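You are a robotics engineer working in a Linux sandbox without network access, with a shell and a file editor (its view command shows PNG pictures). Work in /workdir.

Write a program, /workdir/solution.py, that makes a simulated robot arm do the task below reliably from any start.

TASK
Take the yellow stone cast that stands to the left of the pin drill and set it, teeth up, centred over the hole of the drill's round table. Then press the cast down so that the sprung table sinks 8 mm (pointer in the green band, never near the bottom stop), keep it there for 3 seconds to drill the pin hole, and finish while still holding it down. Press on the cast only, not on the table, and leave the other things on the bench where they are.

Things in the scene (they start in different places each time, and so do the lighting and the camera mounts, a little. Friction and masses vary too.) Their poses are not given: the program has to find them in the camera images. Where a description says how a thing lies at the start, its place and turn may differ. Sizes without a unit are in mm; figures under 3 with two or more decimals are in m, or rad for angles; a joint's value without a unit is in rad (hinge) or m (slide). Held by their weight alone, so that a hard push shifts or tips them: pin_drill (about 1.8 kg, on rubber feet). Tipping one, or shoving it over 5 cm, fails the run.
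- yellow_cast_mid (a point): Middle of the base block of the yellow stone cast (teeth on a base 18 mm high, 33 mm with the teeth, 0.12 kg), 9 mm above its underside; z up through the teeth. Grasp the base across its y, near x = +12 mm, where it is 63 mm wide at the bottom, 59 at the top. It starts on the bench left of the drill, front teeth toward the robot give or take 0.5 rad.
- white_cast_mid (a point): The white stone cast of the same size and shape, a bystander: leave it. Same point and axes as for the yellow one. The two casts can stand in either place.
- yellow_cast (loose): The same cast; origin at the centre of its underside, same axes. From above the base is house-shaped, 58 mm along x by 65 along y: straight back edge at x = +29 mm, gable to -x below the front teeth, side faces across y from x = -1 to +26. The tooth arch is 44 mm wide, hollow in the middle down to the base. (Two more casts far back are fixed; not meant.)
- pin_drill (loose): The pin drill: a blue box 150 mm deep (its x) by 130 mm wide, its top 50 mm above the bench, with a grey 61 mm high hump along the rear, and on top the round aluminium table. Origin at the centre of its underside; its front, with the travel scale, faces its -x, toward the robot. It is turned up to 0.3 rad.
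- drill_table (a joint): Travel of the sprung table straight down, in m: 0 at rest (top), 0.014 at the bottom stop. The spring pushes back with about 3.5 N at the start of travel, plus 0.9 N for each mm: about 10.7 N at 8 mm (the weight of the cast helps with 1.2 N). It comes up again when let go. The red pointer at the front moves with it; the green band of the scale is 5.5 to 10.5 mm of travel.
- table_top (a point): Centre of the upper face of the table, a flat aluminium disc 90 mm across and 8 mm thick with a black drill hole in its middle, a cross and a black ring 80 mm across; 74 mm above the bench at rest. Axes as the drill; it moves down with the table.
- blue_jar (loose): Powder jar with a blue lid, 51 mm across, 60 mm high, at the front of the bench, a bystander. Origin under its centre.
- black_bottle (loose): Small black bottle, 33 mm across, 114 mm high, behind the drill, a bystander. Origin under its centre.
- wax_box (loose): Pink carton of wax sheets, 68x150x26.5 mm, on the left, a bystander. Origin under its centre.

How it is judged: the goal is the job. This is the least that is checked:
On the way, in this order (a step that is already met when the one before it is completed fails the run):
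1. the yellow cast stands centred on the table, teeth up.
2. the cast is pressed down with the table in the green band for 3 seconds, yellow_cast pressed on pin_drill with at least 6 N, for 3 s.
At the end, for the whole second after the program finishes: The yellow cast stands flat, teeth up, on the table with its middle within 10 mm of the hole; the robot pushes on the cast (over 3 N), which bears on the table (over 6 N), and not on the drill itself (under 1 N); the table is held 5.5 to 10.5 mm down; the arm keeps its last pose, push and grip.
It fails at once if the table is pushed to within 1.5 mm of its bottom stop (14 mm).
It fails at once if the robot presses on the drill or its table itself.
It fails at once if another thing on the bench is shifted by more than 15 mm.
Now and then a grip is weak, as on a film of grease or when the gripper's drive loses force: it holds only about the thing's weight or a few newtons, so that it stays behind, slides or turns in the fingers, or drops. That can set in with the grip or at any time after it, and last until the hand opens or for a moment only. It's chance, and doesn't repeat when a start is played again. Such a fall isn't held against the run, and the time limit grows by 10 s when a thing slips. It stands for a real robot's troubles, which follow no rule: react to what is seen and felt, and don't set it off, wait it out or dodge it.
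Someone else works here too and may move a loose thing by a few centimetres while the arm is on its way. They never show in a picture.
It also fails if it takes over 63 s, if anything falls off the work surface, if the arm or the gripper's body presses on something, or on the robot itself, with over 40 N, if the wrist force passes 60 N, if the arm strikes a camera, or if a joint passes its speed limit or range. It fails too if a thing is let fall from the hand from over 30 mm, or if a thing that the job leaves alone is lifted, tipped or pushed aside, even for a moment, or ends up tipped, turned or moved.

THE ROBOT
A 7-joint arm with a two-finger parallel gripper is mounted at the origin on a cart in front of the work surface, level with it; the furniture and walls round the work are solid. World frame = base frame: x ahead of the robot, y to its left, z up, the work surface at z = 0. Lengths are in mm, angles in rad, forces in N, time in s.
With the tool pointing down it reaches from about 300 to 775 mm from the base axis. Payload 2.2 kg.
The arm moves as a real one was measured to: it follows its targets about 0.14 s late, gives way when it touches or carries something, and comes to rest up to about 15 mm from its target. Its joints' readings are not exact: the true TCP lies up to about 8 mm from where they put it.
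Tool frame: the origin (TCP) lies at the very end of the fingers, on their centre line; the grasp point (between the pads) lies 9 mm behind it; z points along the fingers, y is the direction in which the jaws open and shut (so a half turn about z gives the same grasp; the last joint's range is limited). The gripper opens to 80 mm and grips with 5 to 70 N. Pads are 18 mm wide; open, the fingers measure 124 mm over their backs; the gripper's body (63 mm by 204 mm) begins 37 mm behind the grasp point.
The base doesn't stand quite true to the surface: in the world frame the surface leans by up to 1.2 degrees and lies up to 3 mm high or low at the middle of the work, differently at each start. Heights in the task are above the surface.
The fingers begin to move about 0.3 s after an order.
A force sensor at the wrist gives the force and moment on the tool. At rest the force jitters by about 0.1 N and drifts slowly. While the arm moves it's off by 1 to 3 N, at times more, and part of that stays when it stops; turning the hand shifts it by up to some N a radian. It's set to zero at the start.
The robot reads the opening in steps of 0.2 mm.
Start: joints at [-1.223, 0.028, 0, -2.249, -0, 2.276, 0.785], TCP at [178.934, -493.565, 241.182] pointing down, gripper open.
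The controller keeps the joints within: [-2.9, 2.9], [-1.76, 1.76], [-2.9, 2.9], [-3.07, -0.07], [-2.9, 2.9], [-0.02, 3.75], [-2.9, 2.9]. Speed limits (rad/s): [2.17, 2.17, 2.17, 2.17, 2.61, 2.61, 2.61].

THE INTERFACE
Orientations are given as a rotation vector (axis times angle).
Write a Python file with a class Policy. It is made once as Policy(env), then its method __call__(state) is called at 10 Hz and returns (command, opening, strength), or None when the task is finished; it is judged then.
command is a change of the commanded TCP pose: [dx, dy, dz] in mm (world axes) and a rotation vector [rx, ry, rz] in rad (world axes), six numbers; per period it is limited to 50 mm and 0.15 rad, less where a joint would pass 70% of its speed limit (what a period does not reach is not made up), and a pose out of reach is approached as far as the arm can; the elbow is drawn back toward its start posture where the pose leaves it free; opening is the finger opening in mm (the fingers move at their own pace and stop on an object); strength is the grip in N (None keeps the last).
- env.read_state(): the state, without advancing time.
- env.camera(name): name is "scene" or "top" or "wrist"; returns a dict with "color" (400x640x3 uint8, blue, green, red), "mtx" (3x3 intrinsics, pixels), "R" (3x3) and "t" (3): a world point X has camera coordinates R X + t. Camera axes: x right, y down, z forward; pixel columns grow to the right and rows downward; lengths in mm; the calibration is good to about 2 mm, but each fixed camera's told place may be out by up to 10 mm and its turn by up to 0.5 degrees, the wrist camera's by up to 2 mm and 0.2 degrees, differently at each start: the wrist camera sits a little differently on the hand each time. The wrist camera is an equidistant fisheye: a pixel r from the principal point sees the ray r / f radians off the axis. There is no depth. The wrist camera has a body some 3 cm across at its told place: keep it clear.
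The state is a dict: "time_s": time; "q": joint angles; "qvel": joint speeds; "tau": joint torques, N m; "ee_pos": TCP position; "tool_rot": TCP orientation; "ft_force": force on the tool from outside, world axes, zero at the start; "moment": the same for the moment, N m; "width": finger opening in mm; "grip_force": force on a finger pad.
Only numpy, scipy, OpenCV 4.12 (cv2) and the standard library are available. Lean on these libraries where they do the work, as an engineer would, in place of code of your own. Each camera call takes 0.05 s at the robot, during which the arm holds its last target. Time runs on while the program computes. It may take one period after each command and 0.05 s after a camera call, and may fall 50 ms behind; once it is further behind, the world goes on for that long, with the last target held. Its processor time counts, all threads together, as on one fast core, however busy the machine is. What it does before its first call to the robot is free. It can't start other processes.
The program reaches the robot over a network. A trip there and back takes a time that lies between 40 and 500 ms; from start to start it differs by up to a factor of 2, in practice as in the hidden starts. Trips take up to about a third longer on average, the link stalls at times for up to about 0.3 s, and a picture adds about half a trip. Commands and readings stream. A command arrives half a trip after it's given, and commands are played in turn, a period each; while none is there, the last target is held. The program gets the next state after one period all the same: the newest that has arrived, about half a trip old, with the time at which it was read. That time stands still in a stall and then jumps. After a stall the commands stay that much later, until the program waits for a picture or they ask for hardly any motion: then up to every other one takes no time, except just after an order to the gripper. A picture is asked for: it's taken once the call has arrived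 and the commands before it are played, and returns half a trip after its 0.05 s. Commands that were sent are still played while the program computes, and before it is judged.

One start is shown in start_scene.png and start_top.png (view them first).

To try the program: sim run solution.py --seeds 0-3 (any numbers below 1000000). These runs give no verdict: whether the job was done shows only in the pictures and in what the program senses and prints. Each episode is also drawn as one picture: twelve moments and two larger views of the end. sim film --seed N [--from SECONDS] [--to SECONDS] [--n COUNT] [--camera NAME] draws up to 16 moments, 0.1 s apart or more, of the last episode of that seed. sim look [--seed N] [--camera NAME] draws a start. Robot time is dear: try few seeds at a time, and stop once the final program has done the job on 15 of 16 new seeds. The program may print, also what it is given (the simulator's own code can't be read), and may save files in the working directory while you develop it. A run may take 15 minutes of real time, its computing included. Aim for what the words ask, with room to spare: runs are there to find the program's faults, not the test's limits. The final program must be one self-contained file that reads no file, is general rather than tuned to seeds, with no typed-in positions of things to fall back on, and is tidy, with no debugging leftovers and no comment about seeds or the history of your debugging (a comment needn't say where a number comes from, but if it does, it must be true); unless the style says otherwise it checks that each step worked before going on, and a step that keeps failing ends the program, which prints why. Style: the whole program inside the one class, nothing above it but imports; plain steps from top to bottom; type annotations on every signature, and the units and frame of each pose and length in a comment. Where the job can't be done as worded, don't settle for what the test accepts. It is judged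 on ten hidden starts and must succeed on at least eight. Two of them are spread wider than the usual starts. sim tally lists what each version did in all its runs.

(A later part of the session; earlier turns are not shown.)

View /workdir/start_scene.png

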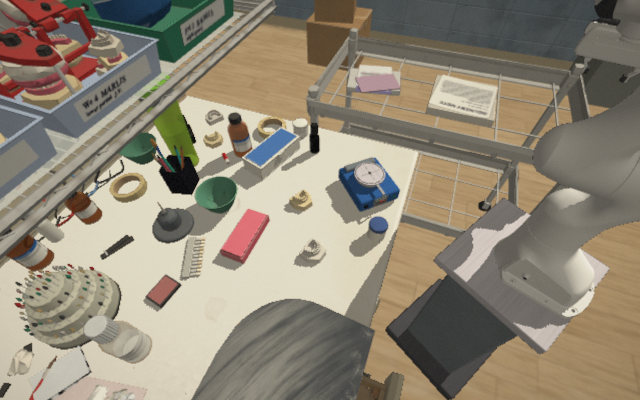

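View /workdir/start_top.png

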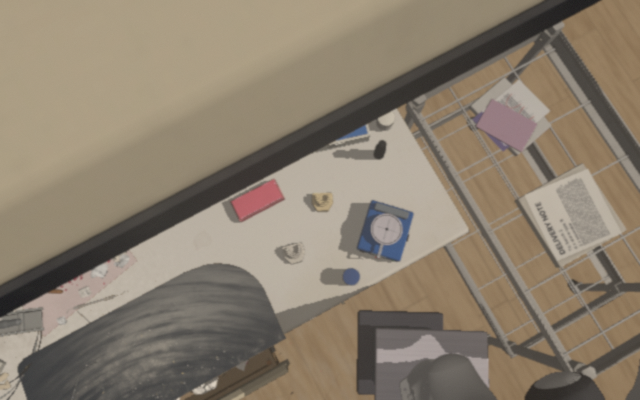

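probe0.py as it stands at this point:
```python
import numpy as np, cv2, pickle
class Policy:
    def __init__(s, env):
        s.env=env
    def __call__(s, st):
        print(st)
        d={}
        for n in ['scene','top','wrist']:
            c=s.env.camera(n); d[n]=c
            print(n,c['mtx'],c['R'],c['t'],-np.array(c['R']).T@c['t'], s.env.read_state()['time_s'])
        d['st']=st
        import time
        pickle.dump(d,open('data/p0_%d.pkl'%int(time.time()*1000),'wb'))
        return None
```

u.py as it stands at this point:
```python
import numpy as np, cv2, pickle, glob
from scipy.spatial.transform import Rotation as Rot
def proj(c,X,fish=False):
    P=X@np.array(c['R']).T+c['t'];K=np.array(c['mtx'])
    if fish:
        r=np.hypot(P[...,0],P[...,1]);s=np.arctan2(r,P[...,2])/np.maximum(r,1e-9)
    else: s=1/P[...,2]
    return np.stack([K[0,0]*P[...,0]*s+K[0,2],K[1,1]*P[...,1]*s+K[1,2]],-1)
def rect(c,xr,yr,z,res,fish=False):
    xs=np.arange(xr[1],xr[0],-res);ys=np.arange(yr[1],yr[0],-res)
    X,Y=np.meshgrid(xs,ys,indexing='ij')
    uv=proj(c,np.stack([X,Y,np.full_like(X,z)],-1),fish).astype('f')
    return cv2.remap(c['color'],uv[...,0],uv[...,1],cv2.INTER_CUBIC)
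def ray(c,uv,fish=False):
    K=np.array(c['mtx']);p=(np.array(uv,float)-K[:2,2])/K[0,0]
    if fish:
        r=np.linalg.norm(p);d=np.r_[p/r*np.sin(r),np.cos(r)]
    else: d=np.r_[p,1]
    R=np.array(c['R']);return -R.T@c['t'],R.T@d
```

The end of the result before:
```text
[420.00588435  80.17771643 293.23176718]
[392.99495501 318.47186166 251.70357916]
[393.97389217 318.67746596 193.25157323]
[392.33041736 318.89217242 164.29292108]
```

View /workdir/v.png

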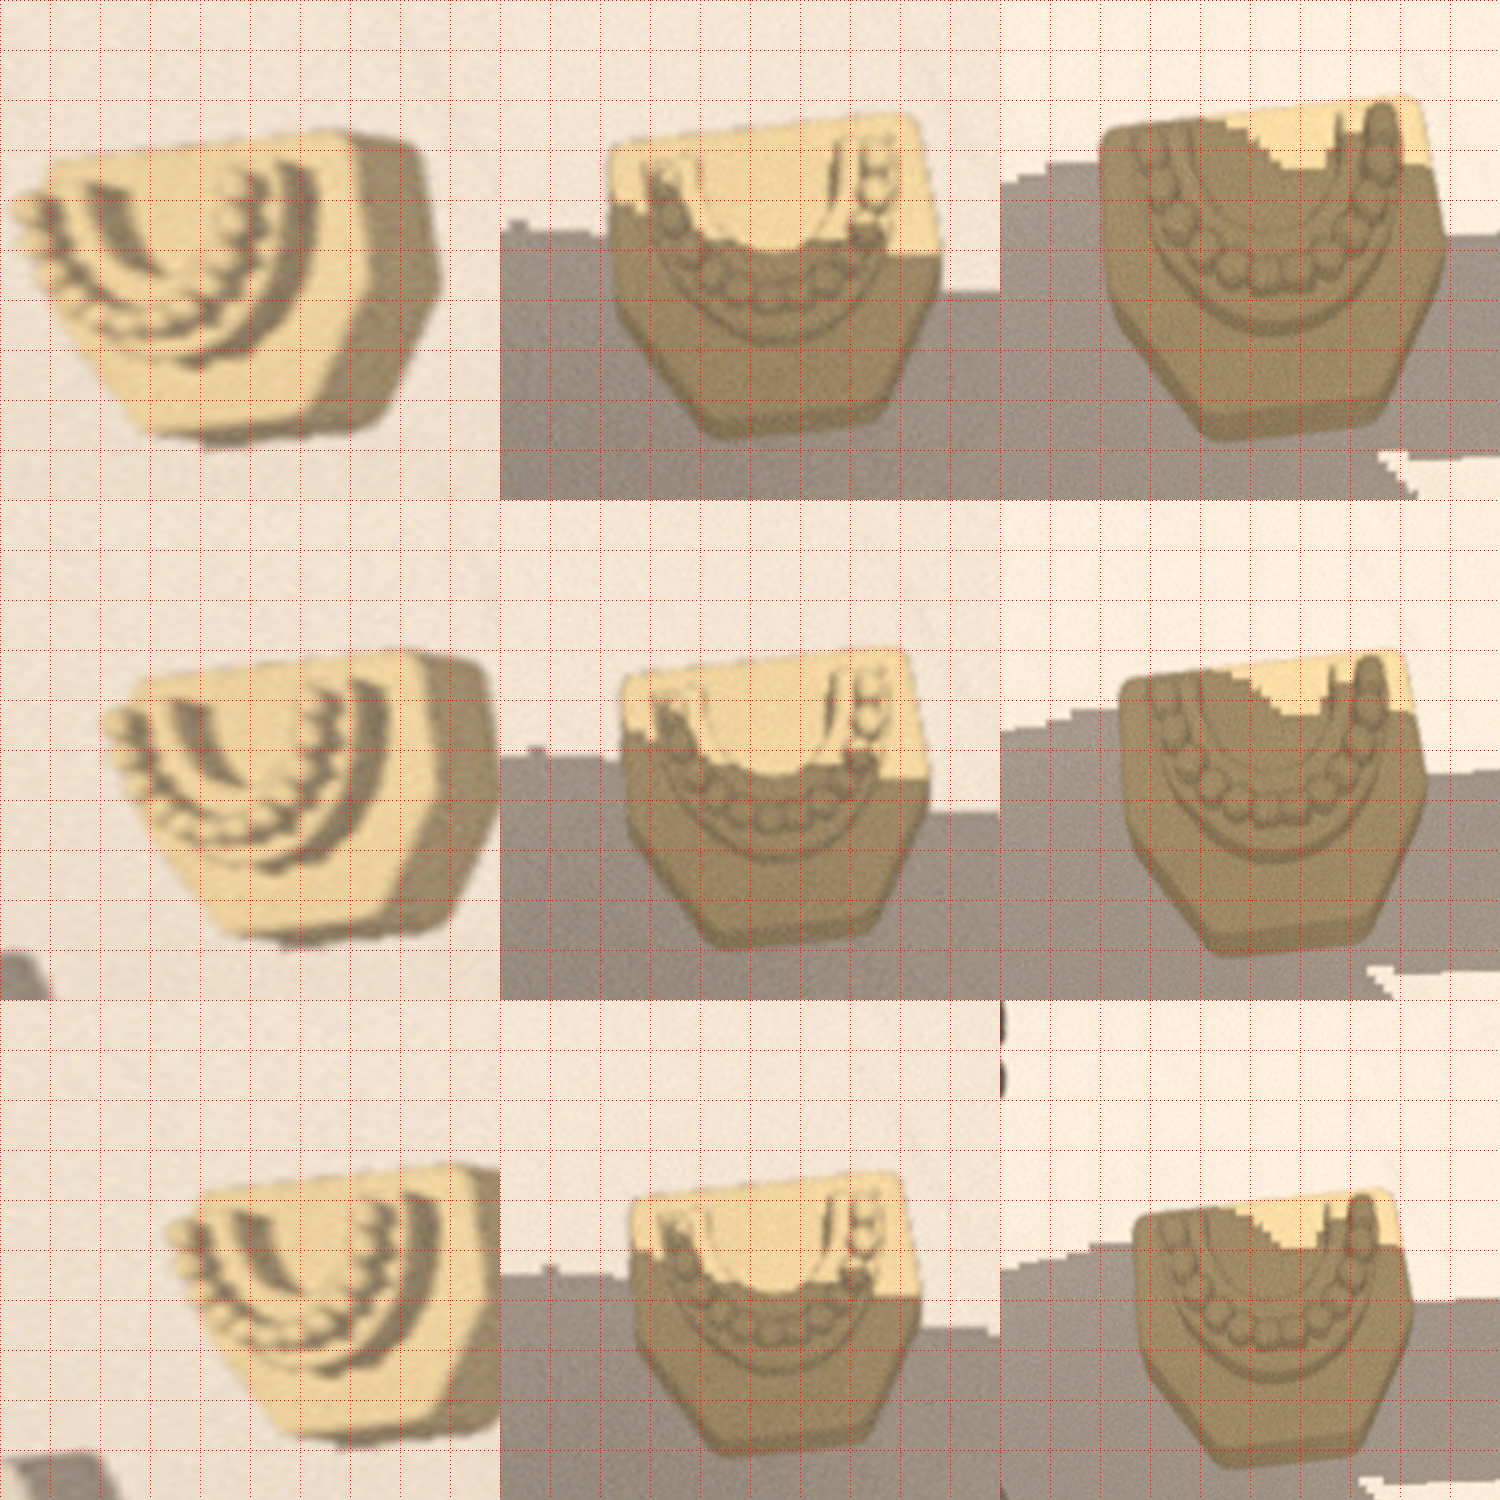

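```bash
cd /workdir; cat > probe0.py <<'E'
import numpy as np, cv2, pickle, time
class Policy:
    def __init__(s, env):
        s.env=env
    def __call__(s, st):
        d={n:s.env.camera(n) for n in ['scene','top']}
        tag=time.time_ns()//1000
        print(tag,round(s.env.read_state()['time_s'],2))
        pickle.dump(d,open('data/s_%d.pkl'%tag,'wb'))
        return None
E
sim run probe0.py --seeds 0-23 > out0.txt; python3 -c "
from u import *
import re,os
t=open('out0.txt').read()
o=[]
for s,tag,T in re.findall(r'seed (\d+): ran.*?printed:\s+(\d+) ([\d.]+)',t,re.S):
    os.rename('data/s_%s.pkl'%tag,'data/start%02d.pkl'%int(s));print(s,T,end='; ')
    d=pickle.load(open('data/start%02d.pkl'%int(s),'rb'))
    im=rect(d['top'],(220,720),(-80,550),30,2); cv2.putText(im,s,(5,20),0,.7,(0,0,255),2);o.append(im)
cv2.imwrite('v.png',np.vstack([np.hstack(o[i:i+6]) for i in range(0,24,6)]))"
```

View /workdir/v.png

```text
0 0.3; 1 0.35; 2 0.4; 3 0.39; 4 0.35; 5 0.42; 6 0.36; 7 0.39; 8 0.3; 9 0.3; 10 0.37; 11 0.33; 12 0.38; 13 0.39; 14 0.35; 15 0.43; 16 0.29; 17 0.3; 18 0.46; 19 0.37; 20 0.33; 21 0.32; 22 0.41; 23 0.4;
```

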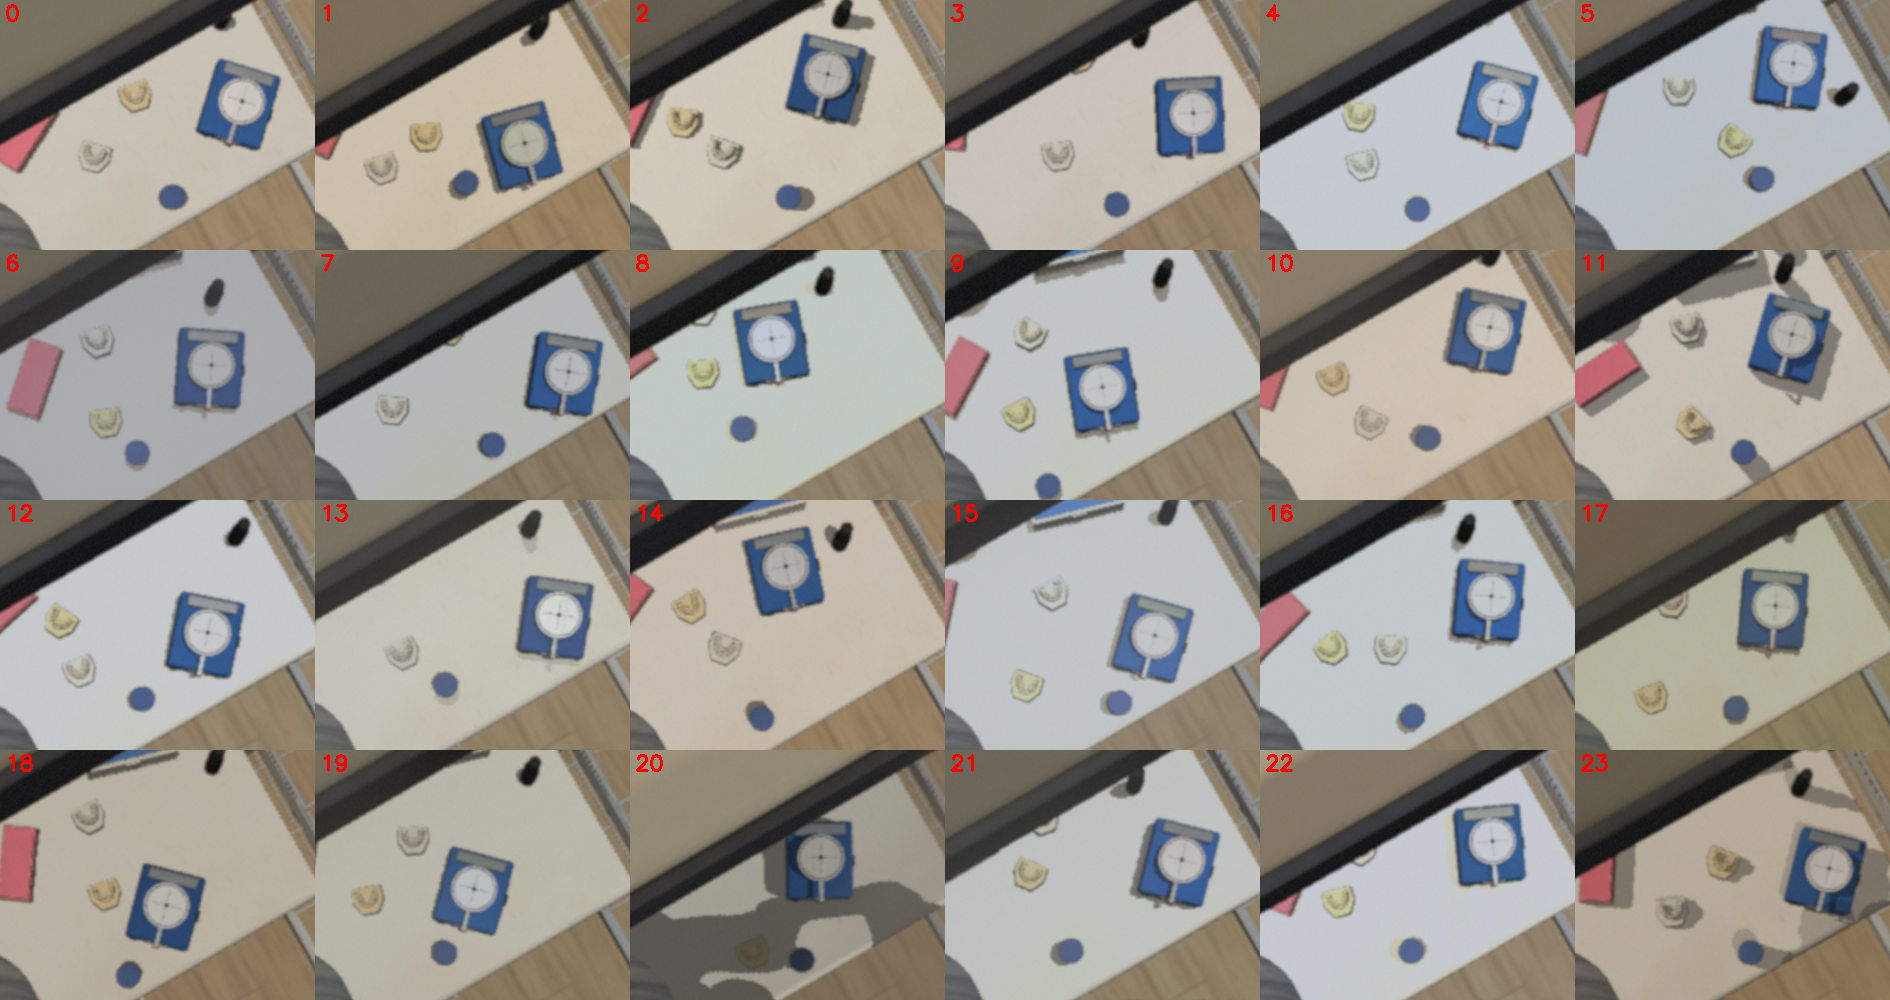

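```bash
cd /workdir; cat > solution.py <<'E'
from typing import Any, Generator, NoReturn, Optional

import cv2
import numpy as np
from scipy.optimize import least_squares
from scipy.spatial.transform import Rotation


class Policy:
    """Sets the yellow cast on the pin drill's table and holds it pressed 8 mm down.

    Lengths are in mm, angles in rad, forces in N, all in the world frame unless said otherwise.
    A hand pose is [x, y, z, yaw, roll]: the TCP, the heading of the tool's x axis (the side the
    wrist camera is on), and the lean about that axis away from pointing straight down.
    A cast pose is [x, y, z, yaw]: the centre of its underside and the heading of its x axis.
    Each step is a generator that yields one command per period.
    """

    Steps = Generator[np.ndarray, None, Any]
    Picture = dict[str, Any]

    class Failure(Exception):
        """A step could not be done; the message says why."""

    # The cast, mm in its own frame: half the outline (x, y) of its base's underside and top face,
    # and points (x, y, z) on its rearmost and front teeth.
    BASE_BOTTOM = ((-29.0, 15.5), (-28.0, 17.5), (-2.5, 32.0), (0.5, 32.5), (27.0, 30.7), (29.0, 28.5))
    BASE_TOP = ((-27.0, 14.5), (-26.0, 16.5), (-2.3, 30.0), (0.5, 30.5), (25.3, 28.8), (27.0, 26.8))
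    TEETH = ((23.0, 19.0, 30.0), (19.0, 21.0, 31.0), (8.0, 18.0, 32.0), (-5.0, 4.0, 32.0))
    BASE_HEIGHT = 18.0
    CAST_HEIGHT = 33.0
    # The drill and the jar, mm; heights are above the bench.
    TABLE_HEIGHT = 74.0
    TABLE_RADIUS = 45.0
    RING_RADIUS = 40.0
    JAR_HEIGHT = 60.0
    # The press: travel of the table (mm), push at which it starts to sink under the cast (N),
    # and its spring (N/mm).
    TRAVEL = 8.0
    PRELOAD = 3.5 - 1.2
    SPRING = 0.9

    FACING = np.pi  # hand yaw with the wrist camera on the robot's side
    GRIP = 40.0  # N
    TIP_GAP = 6.5  # mm from the lower fingertip down to what the cast stands on, at the grasp
    CARRY = 50.0  # mm from the table up to the TCP while carrying: the cast clears the bottle
    TRIES = 4

    def __init__(self, env: Any) -> None:
        self.env = env
        self.state: dict[str, Any] = {}
        self.aim = np.zeros(5)  # hand pose the arm is meant to be at
        self.opening = 80.0  # mm, as ordered
        self.table = np.zeros(3)  # centre of the table's upper face at rest, as last seen
        half = np.array([(*p, 0.0) for p in self.BASE_BOTTOM]
                        + [(*p, self.BASE_HEIGHT) for p in self.BASE_TOP] + list(self.TEETH))
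        self.cast_points = np.vstack([half, half * (1, -1, 1)])  # mm, cast frame
        self.steps = self.job()

    def __call__(self, state: dict[str, Any]) -> Optional[tuple[np.ndarray, float, float]]:
        self.state = state
        try:
            return next(self.steps), self.opening, self.GRIP
        except StopIteration:
            return None
        except self.Failure as why:
            print(f"stopped at {state['time_s']:.1f} s: {why}")
            return None

    # ------------------------------------------------------------------ the job

    def job(self) -> Steps:
        # 1. Find the drill and the cast roughly, from the scene camera.
        tool_x = Rotation.from_rotvec(self.state["tool_rot"]).apply([1, 0, 0])
        self.aim = np.r_[self.state["ee_pos"], np.arctan2(tool_x[1], tool_x[0]), 0.0]
        scene = self.look("scene")
        self.table = self.spot_table(scene)
        place = self.spot_cast(scene)
        if place is None:
            self.fail("the scene camera shows no yellow cast within reach")

        # 2. Measure the table from above.
        yield from self.survey_table(self.aim[2] - self.table[2] - 30)

        # 3. Bring the cast onto the table; start over if it slips or ends up off centre.
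        for _ in range(self.TRIES):
            cast, obstacles = yield from self.survey_cast(place)
            place = cast[:3]
            in_hand = yield from self.pick(cast, obstacles)
            if in_hand is None or not (yield from self.set_down(in_hand)):
                place = yield from self.let_go()
                continue
            cast = yield from self.check_centred()
            if cast is not None:
                break
            place = self.table
        else:
            self.fail(f"the cast was not centred on the table after {self.TRIES} tries")

        # 4. Press it down with the fingertips, and finish while holding it there.
        yield from self.press(cast)

    def survey_table(self, height: float) -> Steps:
        """Looks at the table with the TCP `height` mm above it and beyond it, clear of the view."""
        for _ in range(self.TRIES):
            yield from self.move(np.r_[self.table + (45, 0, height), self.FACING, self.aim[4]])
            yield from self.settle()
            table = self.find_table(self.look("wrist"), 90)
            if table is not None:
                self.table = table
                return
            self.table = self.spot_table(self.look("scene"))
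            height = min(height + 30, 150)
        self.fail("the wrist camera does not find the drill's table")

    def survey_cast(self, place: np.ndarray) -> Steps:
        """Looks for the cast near `place`; returns its pose and the tops of tall things round it."""
        for _ in range(self.TRIES):
            yield from self.move(np.r_[place[0] - 20, place[1], 185, self.FACING, 0])
            yield from self.settle()
            picture = self.look("wrist")
            cast = self.find_cast(picture, place, 130)
            if cast is not None and np.linalg.norm(cast[:2] - place[:2]) < 60:
                return cast, self.find_obstacles(picture, cast)
            if cast is not None:
                place = cast[:3]
                continue
            spotted = self.spot_cast(self.look("scene"))
            place = place + (0, 40, 0) if spotted is None else spotted
        self.fail("the cast is not to be seen standing teeth up")

    def pick(self, cast: np.ndarray, obstacles: np.ndarray) -> Steps:
        """Grasps and lifts the cast; returns its origin in the tool frame, or None on a miss."""
        # Hover with the fingertips just above the teeth until the cast is seen right below.
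        for _ in range(self.TRIES):
            grasp, width = self.plan_grasp(cast, obstacles)
            self.opening = width + 14
            yield from self.move(grasp + (0, 0, self.CAST_HEIGHT + 12, 0, 0))
            yield from self.settle(2.0)
            seen = self.find_cast(self.look("wrist"), cast[:3], 80, cast[3])
            if seen is None:
                return self.report("lost sight of the cast")
            shift, turn = seen[:3] - cast[:3], seen[3] - cast[3]
            cast = seen
            if np.linalg.norm(shift[:2]) < 6 and abs(turn) < 0.1:
                break
        else:
            return self.report("the cast keeps moving")

        # Go down round it and close.
        grasp += np.r_[shift, turn, 0]
        yield from self.move(np.r_[grasp[:2], self.aim[2], grasp[3:]])
        if not (yield from self.lower(grasp[2], 40, 6.0)):
            return self.report("the hand met something on the way down to the cast")
        yield from self.settle(1.0)
        seen = self.find_cast(self.look("wrist"), cast[:3], 80, cast[3])
        if seen is None or np.linalg.norm(seen[:2] - cast[:2]) > 8:
            return self.report("the cast is not between the fingers")
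        yield from self.fingers(width - 25)
        if abs(self.state["width"] - width) > 7:
            return self.report(f"the fingers closed to {self.state['width']:.1f} mm")

        # Lift it a little and see that it came along, then lift it clear.
        in_hand = self.to_tool(seen[:3])
        yield from self.move(self.aim + (0, 0, 16, 0, 0))
        yield from self.settle()
        held = self.find_held_cast(self.look("wrist"), in_hand)
        if held is None or np.linalg.norm(self.to_tool(held[:3]) - in_hand) > 6:
            return self.report("the cast slipped as it was lifted")
        yield from self.move(np.r_[self.aim[:2], self.table[2] + self.CARRY, self.aim[3:]])
        return self.to_tool(held[:3])

    def set_down(self, in_hand: np.ndarray) -> Steps:
        """Carries the cast (origin at `in_hand`, tool frame) to the table and leaves it there."""
        # Hover until the cast is seen over the table's centre.
        height = self.CARRY
        for _ in range(self.TRIES):
            offset = self.orientation(np.r_[0, 0, 0, self.FACING, self.aim[4]]).apply(in_hand)
            hover = np.r_[self.table[:2] - offset[:2], self.table[2] + height, self.FACING, self.aim[4]]
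            if not (self.holding() and (yield from self.move(hover, carrying=True))):
                return self.report("the cast fell on the way")
            yield from self.settle(2.0)
            picture = self.look("wrist")
            cast = self.find_held_cast(picture, in_hand)
            if cast is None:
                return self.report("the cast slipped on the way")
            in_hand = self.to_tool(cast[:3])
            table = self.find_table(picture, 60)
            if table is None:
                yield from self.survey_table(self.CARRY + 30)
                continue
            self.table = table
            if np.linalg.norm(table[:2] - cast[:2]) < 8:
                break
        else:
            return self.report("could not line the cast up with the table")

        # Lower it until it stands, never so far that a fingertip could reach the table.
        goal = self.state["ee_pos"] + self.table - cast[:3]
        lowest = self.table[2] + self.tip_drop(self.aim[4]) + 4
        yield from self.move(np.r_[goal[:2], self.aim[2:]])
        yield from self.lower(max(goal[2] - 0.5, lowest), 35, 3.5)
        yield from self.fingers(80)
        yield from self.move(np.r_[self.aim[:2], self.table[2] + self.CAST_HEIGHT + 14, self.aim[3:]])
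        return True

    def let_go(self) -> Steps:
        """Frees the hand after a mishap, lowering the cast first if it still hangs in the fingers.

        Returns the place at which to look for the cast.
        """
        yield from self.settle()
        over_table = np.linalg.norm(self.aim[:2] - self.table[:2]) < self.TABLE_RADIUS
        place = np.r_[self.aim[:2], self.table[2] - (0 if over_table else self.TABLE_HEIGHT)]
        if self.holding():
            yield from self.lower(place[2] + self.tip_drop(self.aim[4]) + 12, 35, 3.5)
        yield from self.fingers(80)
        yield from self.move(np.r_[self.aim[:2], self.table[2] + self.CARRY, self.aim[3:]])
        return place

    def check_centred(self) -> Steps:
        """Returns the cast's pose if it stands centred on the table, else None."""
        yield from self.settle()
        picture = self.look("wrist")
        table = self.find_table(picture, 60)
        cast = self.find_cast(picture, self.table, 80)
        if table is None or cast is None:
            return self.report("the cast is not seen standing on the table")
        self.table = table
        off = cast[:3] - table
        if np.linalg.norm(off[:2]) > 5 or abs(off[2]) > 7:
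            return self.report(f"the cast stands {off.round(1)} mm from the table's centre")
        print(f"cast set down {np.linalg.norm(off[:2]):.1f} mm from the hole")
        return cast

    def press(self, cast: np.ndarray) -> Steps:
        """Presses on the front teeth, which stand over the cast's middle, and holds for the drilling."""
        teeth = self.table[2] + self.CAST_HEIGHT
        self.opening = 2.0
        yield from self.move(np.r_[cast[:2], self.aim[2], self.aim[3], 0])
        yield from self.fingers(self.opening)
        yield from self.move(np.r_[cast[:2], teeth + 7, self.aim[3], 0])
        yield from self.settle(1.0)
        zero = yield from self.mean_force()
        for i in range(75):
            yield self.sink(0.4)
        yield from self.wait(40)

    # ------------------------------------------------------------------ grasp planning

    def plan_grasp(self, cast: np.ndarray, obstacles: np.ndarray) -> tuple[np.ndarray, float]:
        """Returns the hand pose for the grasp and the cast's width there.

        Across the cast's y is preferred; across its x, or leaning by the slope of its faces,
        is for when the hand would otherwise meet the drill or the jar.
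        """
        back = np.array([np.cos(cast[3]), np.sin(cast[3])])
        wrist_middle = np.arctan2(cast[1], cast[0]) + np.pi / 4  # hand yaw with the last joint at 0
        options = []
        for roll in (0.0, 0.11, -0.11):
            for turn, along, width in ((0.0, 10.0, 63.0), (np.pi / 2, 0.0, 57.0)):
                yaw = wrist_middle + 2.65 - (wrist_middle + 2.65 - cast[3] - turn) % np.pi
                height = cast[2] + self.tip_drop(roll) + self.TIP_GAP - 15 * abs(roll)
                pose = np.r_[cast[:2] + along * back, height, yaw, roll]
                options.append((min(self.clearance(pose, obstacles), 8.0), pose, width))
        room, pose, width = max(options, key=lambda option: option[0])
        if room < -15:
            self.fail("there is no room for the hand round the cast")
        return pose, width

    def clearance(self, pose: np.ndarray, obstacles: np.ndarray) -> float:
        """Least gap in mm between the open hand at `pose` and the obstacles' top points."""
        x, y, z = self.orientation(pose).inv().apply(obstacles - pose[:3]).T  # tool frame
        body = np.max([abs(x) - 31.5, abs(y) - 102, z + 46], axis=0)
        fingers = np.max([abs(x) - 12, abs(y) - 62, z], axis=0)
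        return float(min(body.min(), fingers.min()))

    @staticmethod
    def tip_drop(roll: float) -> float:
        """How far in mm the lower fingertip hangs below the TCP when the open hand leans."""
        return 40 * abs(np.sin(roll))

    # ------------------------------------------------------------------ motion and touch

    def move(self, goal: np.ndarray, carrying: bool = False) -> Steps:
        """Moves smoothly to a hand pose; if `carrying`, breaks off (False) when the cast is lost."""
        start = self.aim
        span = goal - start
        distance = np.linalg.norm(span[:3])
        periods = int(np.ceil(10 * max(distance / 200, np.sqrt(distance) / 10, abs(span[3]) / 0.95,
                                       np.sqrt(abs(span[3:]).max()) / 1.5, 0.1)))
        for share in np.linspace(0, 1, periods + 1)[1:]:
            yield self.step_to(start + span * share ** 2 * (3 - 2 * share))
            if carrying and not self.holding():
                return False
        return True

    def lower(self, height: float, speed: float, limit: float) -> Steps:
        """Lowers the TCP to `height` at up to `speed` mm/s; stops (False) at a push of `limit` N."""
        zero = self.state["ft_force"][2]
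        self.aim[2] = self.state["ee_pos"][2]
        for _ in range(80):
            if self.state["ft_force"][2] - zero > limit:
                yield self.sink(self.aim[2] - self.state["ee_pos"][2])
                return False
            if self.state["ee_pos"][2] < height + 0.7:
                break
            ahead = self.aim[2] - height
            if ahead > 0.3:
                drop = min(speed / 10, 0.3 * ahead + 0.2)
            else:
                drop = 0.15
            yield self.sink(drop) + 0.15 * self.error() * (1, 1, 0, 1, 1, 1)
        self.aim[2] = height
        return True

    def settle(self, tolerance: float = np.inf) -> Steps:
        """Waits for the arm to rest, trimming until the TCP is within `tolerance` mm of the aim."""
        yield from self.wait(3)
        for _ in range(25):
            error = self.error()
            speed = np.abs(self.state["qvel"]).max()
            off = np.linalg.norm(error[:3]) > tolerance
            if speed < 0.03 and not off:
                return
            yield 0.2 * error * (off and speed < 0.08)

    def fingers(self, opening: float) -> Steps:
        """Orders an opening in mm and waits until the fingers are there or stand on something."""
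        self.opening = opening
        start = self.state["time_s"]
        last_change, last_width = start + 0.5, self.state["width"]
        while abs(self.state["width"] - opening) > 1.5 and self.state["time_s"] < last_change + 0.25:
            yield np.zeros(6)
            if abs(self.state["width"] - last_width) > 0.5:
                last_change, last_width = max(last_change, self.state["time_s"]), self.state["width"]

    def wait(self, periods: int) -> Steps:
        for _ in range(periods):
            yield np.zeros(6)

    def mean_force(self) -> Steps:
        """The upward force on the tool in N, averaged over a few periods at rest."""
        readings = []
        for _ in range(4):
            yield np.zeros(6)
            readings.append(self.state["ft_force"][2])
        return float(np.mean(readings))

    def step_to(self, pose: np.ndarray) -> np.ndarray:
        """The command that shifts the aim to a nearby hand pose."""
        turn = self.orientation(pose) * self.orientation(self.aim).inv()
        command = np.r_[pose[:3] - self.aim[:3], turn.as_rotvec()]
        self.aim = pose
        return command

    def sink(self, drop: float) -> np.ndarray:
        """The command that lowers the aim by `drop` mm."""
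        return self.step_to(self.aim - (0, 0, drop, 0, 0))

    def error(self) -> np.ndarray:
        """The shift and rotation vector from where the hand is to the aim."""
        turn = self.orientation(self.aim) * Rotation.from_rotvec(self.state["tool_rot"]).inv()
        return np.r_[self.aim[:3] - self.state["ee_pos"], turn.as_rotvec()]

    def holding(self) -> bool:
        """Whether something keeps the fingers from closing as far as ordered."""
        return self.state["width"] > self.opening + 8

    def to_tool(self, point: np.ndarray) -> np.ndarray:
        """A world point in the tool frame."""
        return Rotation.from_rotvec(self.state["tool_rot"]).inv().apply(point - self.state["ee_pos"])

    @staticmethod
    def orientation(pose: np.ndarray) -> Rotation:
        return Rotation.from_euler("ZX", [pose[3], np.pi + pose[4]])

    # ------------------------------------------------------------------ finding things

    def spot_table(self, scene: Picture) -> np.ndarray:
        """Rough centre of the table in the scene camera: a disc that isn't blue, amid blue."""
        view, points = self.plan_view(scene, np.array([450.0, 200.0, 62.0]), 400, 2.5)
        blue = (self.tints(view, self.white(view))[1] > 0.35).astype(np.float32)
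        score = self.ring_mean(blue, 50 / 2.5, 66 / 2.5) - self.ring_mean(blue, 0, 38 / 2.5)
        best = np.unravel_index(score.argmax(), score.shape)
        if score[best] < 0.25:
            self.fail("the scene camera does not show the drill")
        return np.r_[points[best][:2], self.TABLE_HEIGHT]

    def spot_cast(self, scene: Picture) -> Optional[np.ndarray]:
        """Rough place of the cast in the scene camera: a lone yellow patch of its size in reach."""
        view, points = self.plan_view(scene, np.array([480.0, 280.0, 15.0]), 320, 2.5)
        yellow = np.clip(self.tints(view, self.white(view))[0], 0, 0.3)
        score = self.ring_mean(yellow, 0, 28 / 2.5) - 2 * self.ring_mean(yellow, 46 / 2.5, 62 / 2.5)
        reach = np.linalg.norm(points[..., :2], axis=2)
        score[(reach < 300) | (reach > 790)] = 0
        best = np.unravel_index(score.argmax(), score.shape)
        return np.r_[points[best][:2], 0.0] if score[best] > 0.05 else None

    def find_table(self, picture: Picture, radius: float) -> Optional[np.ndarray]:
        """Centre of the table from its black ring, within `radius` mm of where it was last seen."""
        pitch = 0.5  # mm per pixel
        view, points = self.plan_view(picture, self.table, radius + 45, pitch)
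        grey = np.log(cv2.cvtColor(view, cv2.COLOR_BGR2GRAY).astype(np.float32) + 8)
        dark = cv2.morphologyEx(cv2.GaussianBlur(grey, (0, 0), 0.8), cv2.MORPH_BLACKHAT, np.ones((9, 9)))

        # Vote for the ring's centre and apparent size among the thin dark lines.
        lines = cv2.resize(np.clip(dark - 0.08, 0, 0.2), None, fx=0.5, fy=0.5, interpolation=cv2.INTER_AREA)
        sizes = self.RING_RADIUS + np.arange(-3, 4)
        votes = np.array([self.ring_mean(lines, size - 1, size + 1) for size in sizes])
        k, row, column = np.unravel_index(votes.argmax(), votes.shape)
        circle = np.array([2 * column + 0.5, 2 * row + 0.5, sizes[k] / pitch])  # pixels of the view

        # Fit a circle to the darkest spot along each of its radii.
        angles = np.linspace(0, 2 * np.pi, 120, endpoint=False)
        radii = circle[2] + np.arange(-5, 5.1, 0.25)
        u = (circle[0] + np.outer(np.cos(angles), radii)).astype(np.float32)
        v = (circle[1] + np.outer(np.sin(angles), radii)).astype(np.float32)
        profiles = cv2.remap(dark, u, v, cv2.INTER_CUBIC)
        rays = np.flatnonzero(profiles.max(axis=1) > 0.15)
        if len(rays) < 36:
            return None
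        peaks = profiles[rays].argmax(axis=1)
        u, v = u[rays, peaks], v[rays, peaks]
        fit = least_squares(lambda c: np.hypot(u - c[0], v - c[1]) - c[2], circle, loss="cauchy", f_scale=0.5)
        if np.sum(abs(fit.fun) < 0.9) < 36:
            return None

        # The ring's true size gives its distance along the ray through its centre.
        centre = points[0, 0] + pitch * np.r_[fit.x[:2], 0]
        return picture["eye"] + (centre - picture["eye"]) * self.RING_RADIUS / (fit.x[2] * pitch)

    def find_cast(self, picture: Picture, near: np.ndarray, radius: float,
                  yaw: Optional[float] = None) -> Optional[np.ndarray]:
        """Pose of the cast within `radius` mm of `near`, from its outline; None unless it is upright."""
        pitch = radius / 200  # mm per pixel
        view, points = self.plan_view(picture, near + (0, 0, 9), radius, pitch)
        yellow = self.tints(cv2.GaussianBlur(view, (0, 0), 1.0), self.white(picture["color"]))[0]
        mask = cv2.morphologyEx((yellow > 0.15).astype(np.uint8), cv2.MORPH_OPEN, np.ones((5, 5)))
        contours = cv2.findContours(mask, cv2.RETR_EXTERNAL, cv2.CHAIN_APPROX_NONE)[0]
        outlines = [points[c[::3, 0, 1], c[::3, 0, 0], :2] for c in contours
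                    if 1500 < cv2.contourArea(c) * pitch ** 2 < 8000]
        if not outlines:
            return None
        outline = min(outlines, key=lambda o: np.linalg.norm(o.mean(axis=0) - near[:2]))
        eye, level = picture["eye"], near[2] + 9

        def misfit(pose: np.ndarray) -> np.ndarray:
            """Signed distances in mm from the outline to the model's silhouette, in the view's plane."""
            rays = Rotation.from_rotvec([0, 0, pose[3]]).apply(self.cast_points) + pose[:3] - eye
            flat = eye[:2] + rays[:, :2] * (level - eye[2]) / rays[:, 2:]
            hull = flat[cv2.convexHull(flat.astype(np.float32), returnPoints=False)[:, 0]]
            edges = np.roll(hull, -1, axis=0) - hull
            normals = edges[:, ::-1] * (1, -1) / np.linalg.norm(edges, axis=1, keepdims=True)
            return (outline @ normals.T - (hull * normals).sum(axis=1)).max(axis=1)

        yaws = np.arange(-3, 3) * np.pi / 3 if yaw is None else [yaw]
        starts = [np.r_[outline.mean(axis=0), near[2], start] for start in yaws]
        fits = [least_squares(misfit, start, loss="soft_l1", f_scale=0.5, x_scale=[1, 1, 3, 0.03],
                              ftol=1e-3, max_nfev=25) for start in starts]
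        fit = min(fits, key=lambda f: f.cost)
        return fit.x if np.percentile(abs(fit.fun), 75) < 1.5 else None

    def find_held_cast(self, picture: Picture, in_hand: np.ndarray) -> Optional[np.ndarray]:
        """Pose of the cast if it is still near `in_hand` (tool frame) between the fingers."""
        expected = self.state["ee_pos"] + Rotation.from_rotvec(self.state["tool_rot"]).apply(in_hand)
        cast = self.find_cast(picture, expected, 65) if self.holding() else None
        return cast if cast is not None and np.linalg.norm(cast[:3] - expected) < 15 else None

    def find_obstacles(self, picture: Picture, cast: np.ndarray) -> np.ndarray:
        """Top points of the tall things near the cast: all that is blue, and the table's rim."""
        top = self.table[2] - self.TABLE_HEIGHT + self.JAR_HEIGHT
        view, points = self.plan_view(picture, np.r_[cast[:2], top], 150, 2.0)
        blue = (self.tints(view, self.white(picture["color"]))[1] > 0.35).astype(np.uint8)
        blue = cv2.morphologyEx(blue, cv2.MORPH_OPEN, np.ones((3, 3)))
        angles = np.linspace(0, 2 * np.pi, 60)
        rim = self.table + self.TABLE_RADIUS * np.c_[np.cos(angles), np.sin(angles), 0 * angles]
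        return np.vstack([points[blue > 0], rim])

    # ------------------------------------------------------------------ pictures

    def look(self, name: str) -> Picture:
        """Takes a picture, notes the camera's place as "eye", and reads the state that goes with it."""
        picture = dict(self.env.camera(name), fisheye=name == "wrist")
        picture["eye"] = -picture["R"].T @ picture["t"]
        self.state = self.env.read_state()
        return picture

    @staticmethod
    def plan_view(picture: Picture, centre: np.ndarray, radius: float,
                  pitch: float) -> tuple[np.ndarray, np.ndarray]:
        """The picture laid onto the level plane round `centre`, and each pixel's world point.

        Columns run along x and rows along y, `pitch` mm apart and `radius` mm each way.
        """
        steps = np.arange(-radius, radius, pitch)
        x, y = np.meshgrid(steps, steps)
        points = centre + np.dstack([x, y, 0 * x])
        rays = points @ picture["R"].T + picture["t"]  # camera frame
        if picture["fisheye"]:
            off_axis = np.hypot(rays[..., 0], rays[..., 1]) + 1e-9
            scale = np.arctan2(off_axis, rays[..., 2]) / off_axis
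        else:
            scale = 1 / rays[..., 2]
        mtx = picture["mtx"]
        pixels = rays[..., :2] * scale[..., None] * np.diag(mtx)[:2] + mtx[:2, 2]
        return cv2.remap(picture["color"], pixels.astype(np.float32), None, cv2.INTER_LINEAR), points

    @staticmethod
    def white(image: np.ndarray) -> np.ndarray:
        """The light's colour: log of blue, green and red over green, for the image's typical pixel."""
        pixels = image[::4, ::4].reshape(-1, 3).astype(np.float32)
        logs = np.log(pixels[pixels.max(axis=1) > 30] + 4)
        return np.median(logs - logs[:, 1:2], axis=0)

    @staticmethod
    def tints(image: np.ndarray, white: np.ndarray) -> tuple[np.ndarray, np.ndarray]:
        """How yellow and how blue each pixel is, as log ratios that shadows hardly change."""
        blue, green, red = cv2.split(np.log(image.astype(np.float32) + 4) - white)
        lit = image.max(axis=2) > 20
        return (np.minimum(green, red) - blue) * lit, np.minimum(blue - red, 3 * (blue - green)) * lit

    @staticmethod
    def ring_mean(image: np.ndarray, inner: float, outer: float) -> np.ndarray:
        """The mean of `image` between two radii (pixels) round each pixel."""
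        steps = np.arange(-int(outer), int(outer) + 1)
        radius = np.hypot(*np.meshgrid(steps, steps))
        kernel = ((radius >= inner) & (radius <= outer)).astype(np.float32)
        return cv2.filter2D(image, -1, kernel / kernel.sum(), borderType=cv2.BORDER_CONSTANT)

    # ------------------------------------------------------------------ messages

    def report(self, mishap: str) -> None:
        print(f"{self.state['time_s']:.1f} s: {mishap}")

    def fail(self, why: str) -> NoReturn:
        raise self.Failure(why)
E
cat > t0.py <<'E'
from u import *
import solution,time
np.set_printoptions(precision=2,suppress=True)
P=solution.Policy(None)
def prep(c,f): c=dict(c,fisheye=f);c['eye']=-c['R'].T@c['t'];return c
o=[]
for s in range(24):
    d=pickle.load(open('data/start%02d.pkl'%s,'rb'));c=prep(d['scene'],False)
    t=time.time();a=P.spot_table(c);b=P.spot_cast(c);print(s,a,b,round(time.time()-t,3))
    im=c['color'].copy()
    for p in (a,b+[0,0,15]): cv2.circle(im,tuple(proj(c,p).round().astype(int).tolist()),3,(0,0,255),-1)
    o.append(im[90:310,180:460])
cv2.imwrite('v.png',np.vstack([np.hstack(o[i:i+6]) for i in range(0,24,6)]))
log,pics=pickle.load(open(sorted(glob.glob('data/p1*'))[-1],'rb'))
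P.table=P.spot_table(prep(pics[0],False));b=P.spot_cast(prep(pics[0],False))
for p in pics[2:7]:
    c=prep(p,True);t=time.time();print(P.find_table(c,90),round(time.time()-t,3),P.find_cast(c,b,130),P.find_cast(c,b,80,0),round(time.time()-t,3))
E
OMP_NUM_THREADS=1 python3 t0.py
```

View /workdir/v.png

```text
0 [492.5  80.   74. ] [517.5 277.5   0. ] 0.038
1 [435.  132.5  74. ] [455. 325.   0.] 0.035
2 [540.  177.5  74. ] [460.  457.5   0. ] 0.033
3 [482.5  80.   74. ] [610.  297.5   0. ] 0.034
4 [515.   77.5  74. ] [497.5 352.5   0. ] 0.034
5 [587.5 127.5  74. ] [445.  237.5   0. ] 0.035
6 [487.5 142.5  74. ] [385.  347.5   0. ] 0.033
7 [447.5  67.5  74. ] [550.  287.5   0. ] 0.035
8 [535. 275.  74.] [485.  407.5   0. ] 0.034
9 [420. 240.  74.] [370.  407.5   0. ] 0.034
10 [552.5 105.   74. ] [465. 405.   0.] 0.034
11 [542.5 127.5  74. ] [377.5 320.    0. ] 0.035
12 [440. 140.  74.] [475. 425.   0.] 0.035
13 [467.5  70.   74. ] [572.5 422.5   0. ] 0.034
14 [570. 245.  74.] [507.5 432.5   0. ] 0.034
15 [427.5 140.   74. ] [340. 390.   0.] 0.035
16 [517.5 117.5  74. ] [425.  427.5   0. ] 0.035
17 [515. 160.  74.] [732.5  37.5   0. ] 0.035
18 [392.5 220.   74. ] [727.5  30.    0. ] 0.033
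19 [420.  232.5  74. ] [405. 445.   0.] 0.035
20 [497.5 175.   74. ] [735.   5.   0.] 0.034
21 [490.   72.5  74. ] [467.5 372.5   0. ] 0.034
22 [507.5 112.5  74. ] [402.5 405.    0. ] 0.033
23 [467.5  62.5  74. ] [490. 265.   0.] 0.035
[435.12 127.23  74.87] 0.045 None None 0.109
[435.79 127.59  76.06] 0.041 [454.18 318.35 -11.06   0.11] [453.67 318.44  -9.17   0.11] 0.098
[436.54 125.99  74.35] 0.037 [453.3  318.59  -9.52   0.11] [452.92 318.64  -8.22   0.11] 0.1
[438.42 121.93  72.17] 0.037 [452.85 318.55  -9.06   0.12] [452.4  318.59  -7.86   0.12] 0.094
[438.45 121.86  72.14] 0.037 [453.06 318.58  -9.32   0.11] [452.43 318.58  -7.91   0.12] 0.097
```

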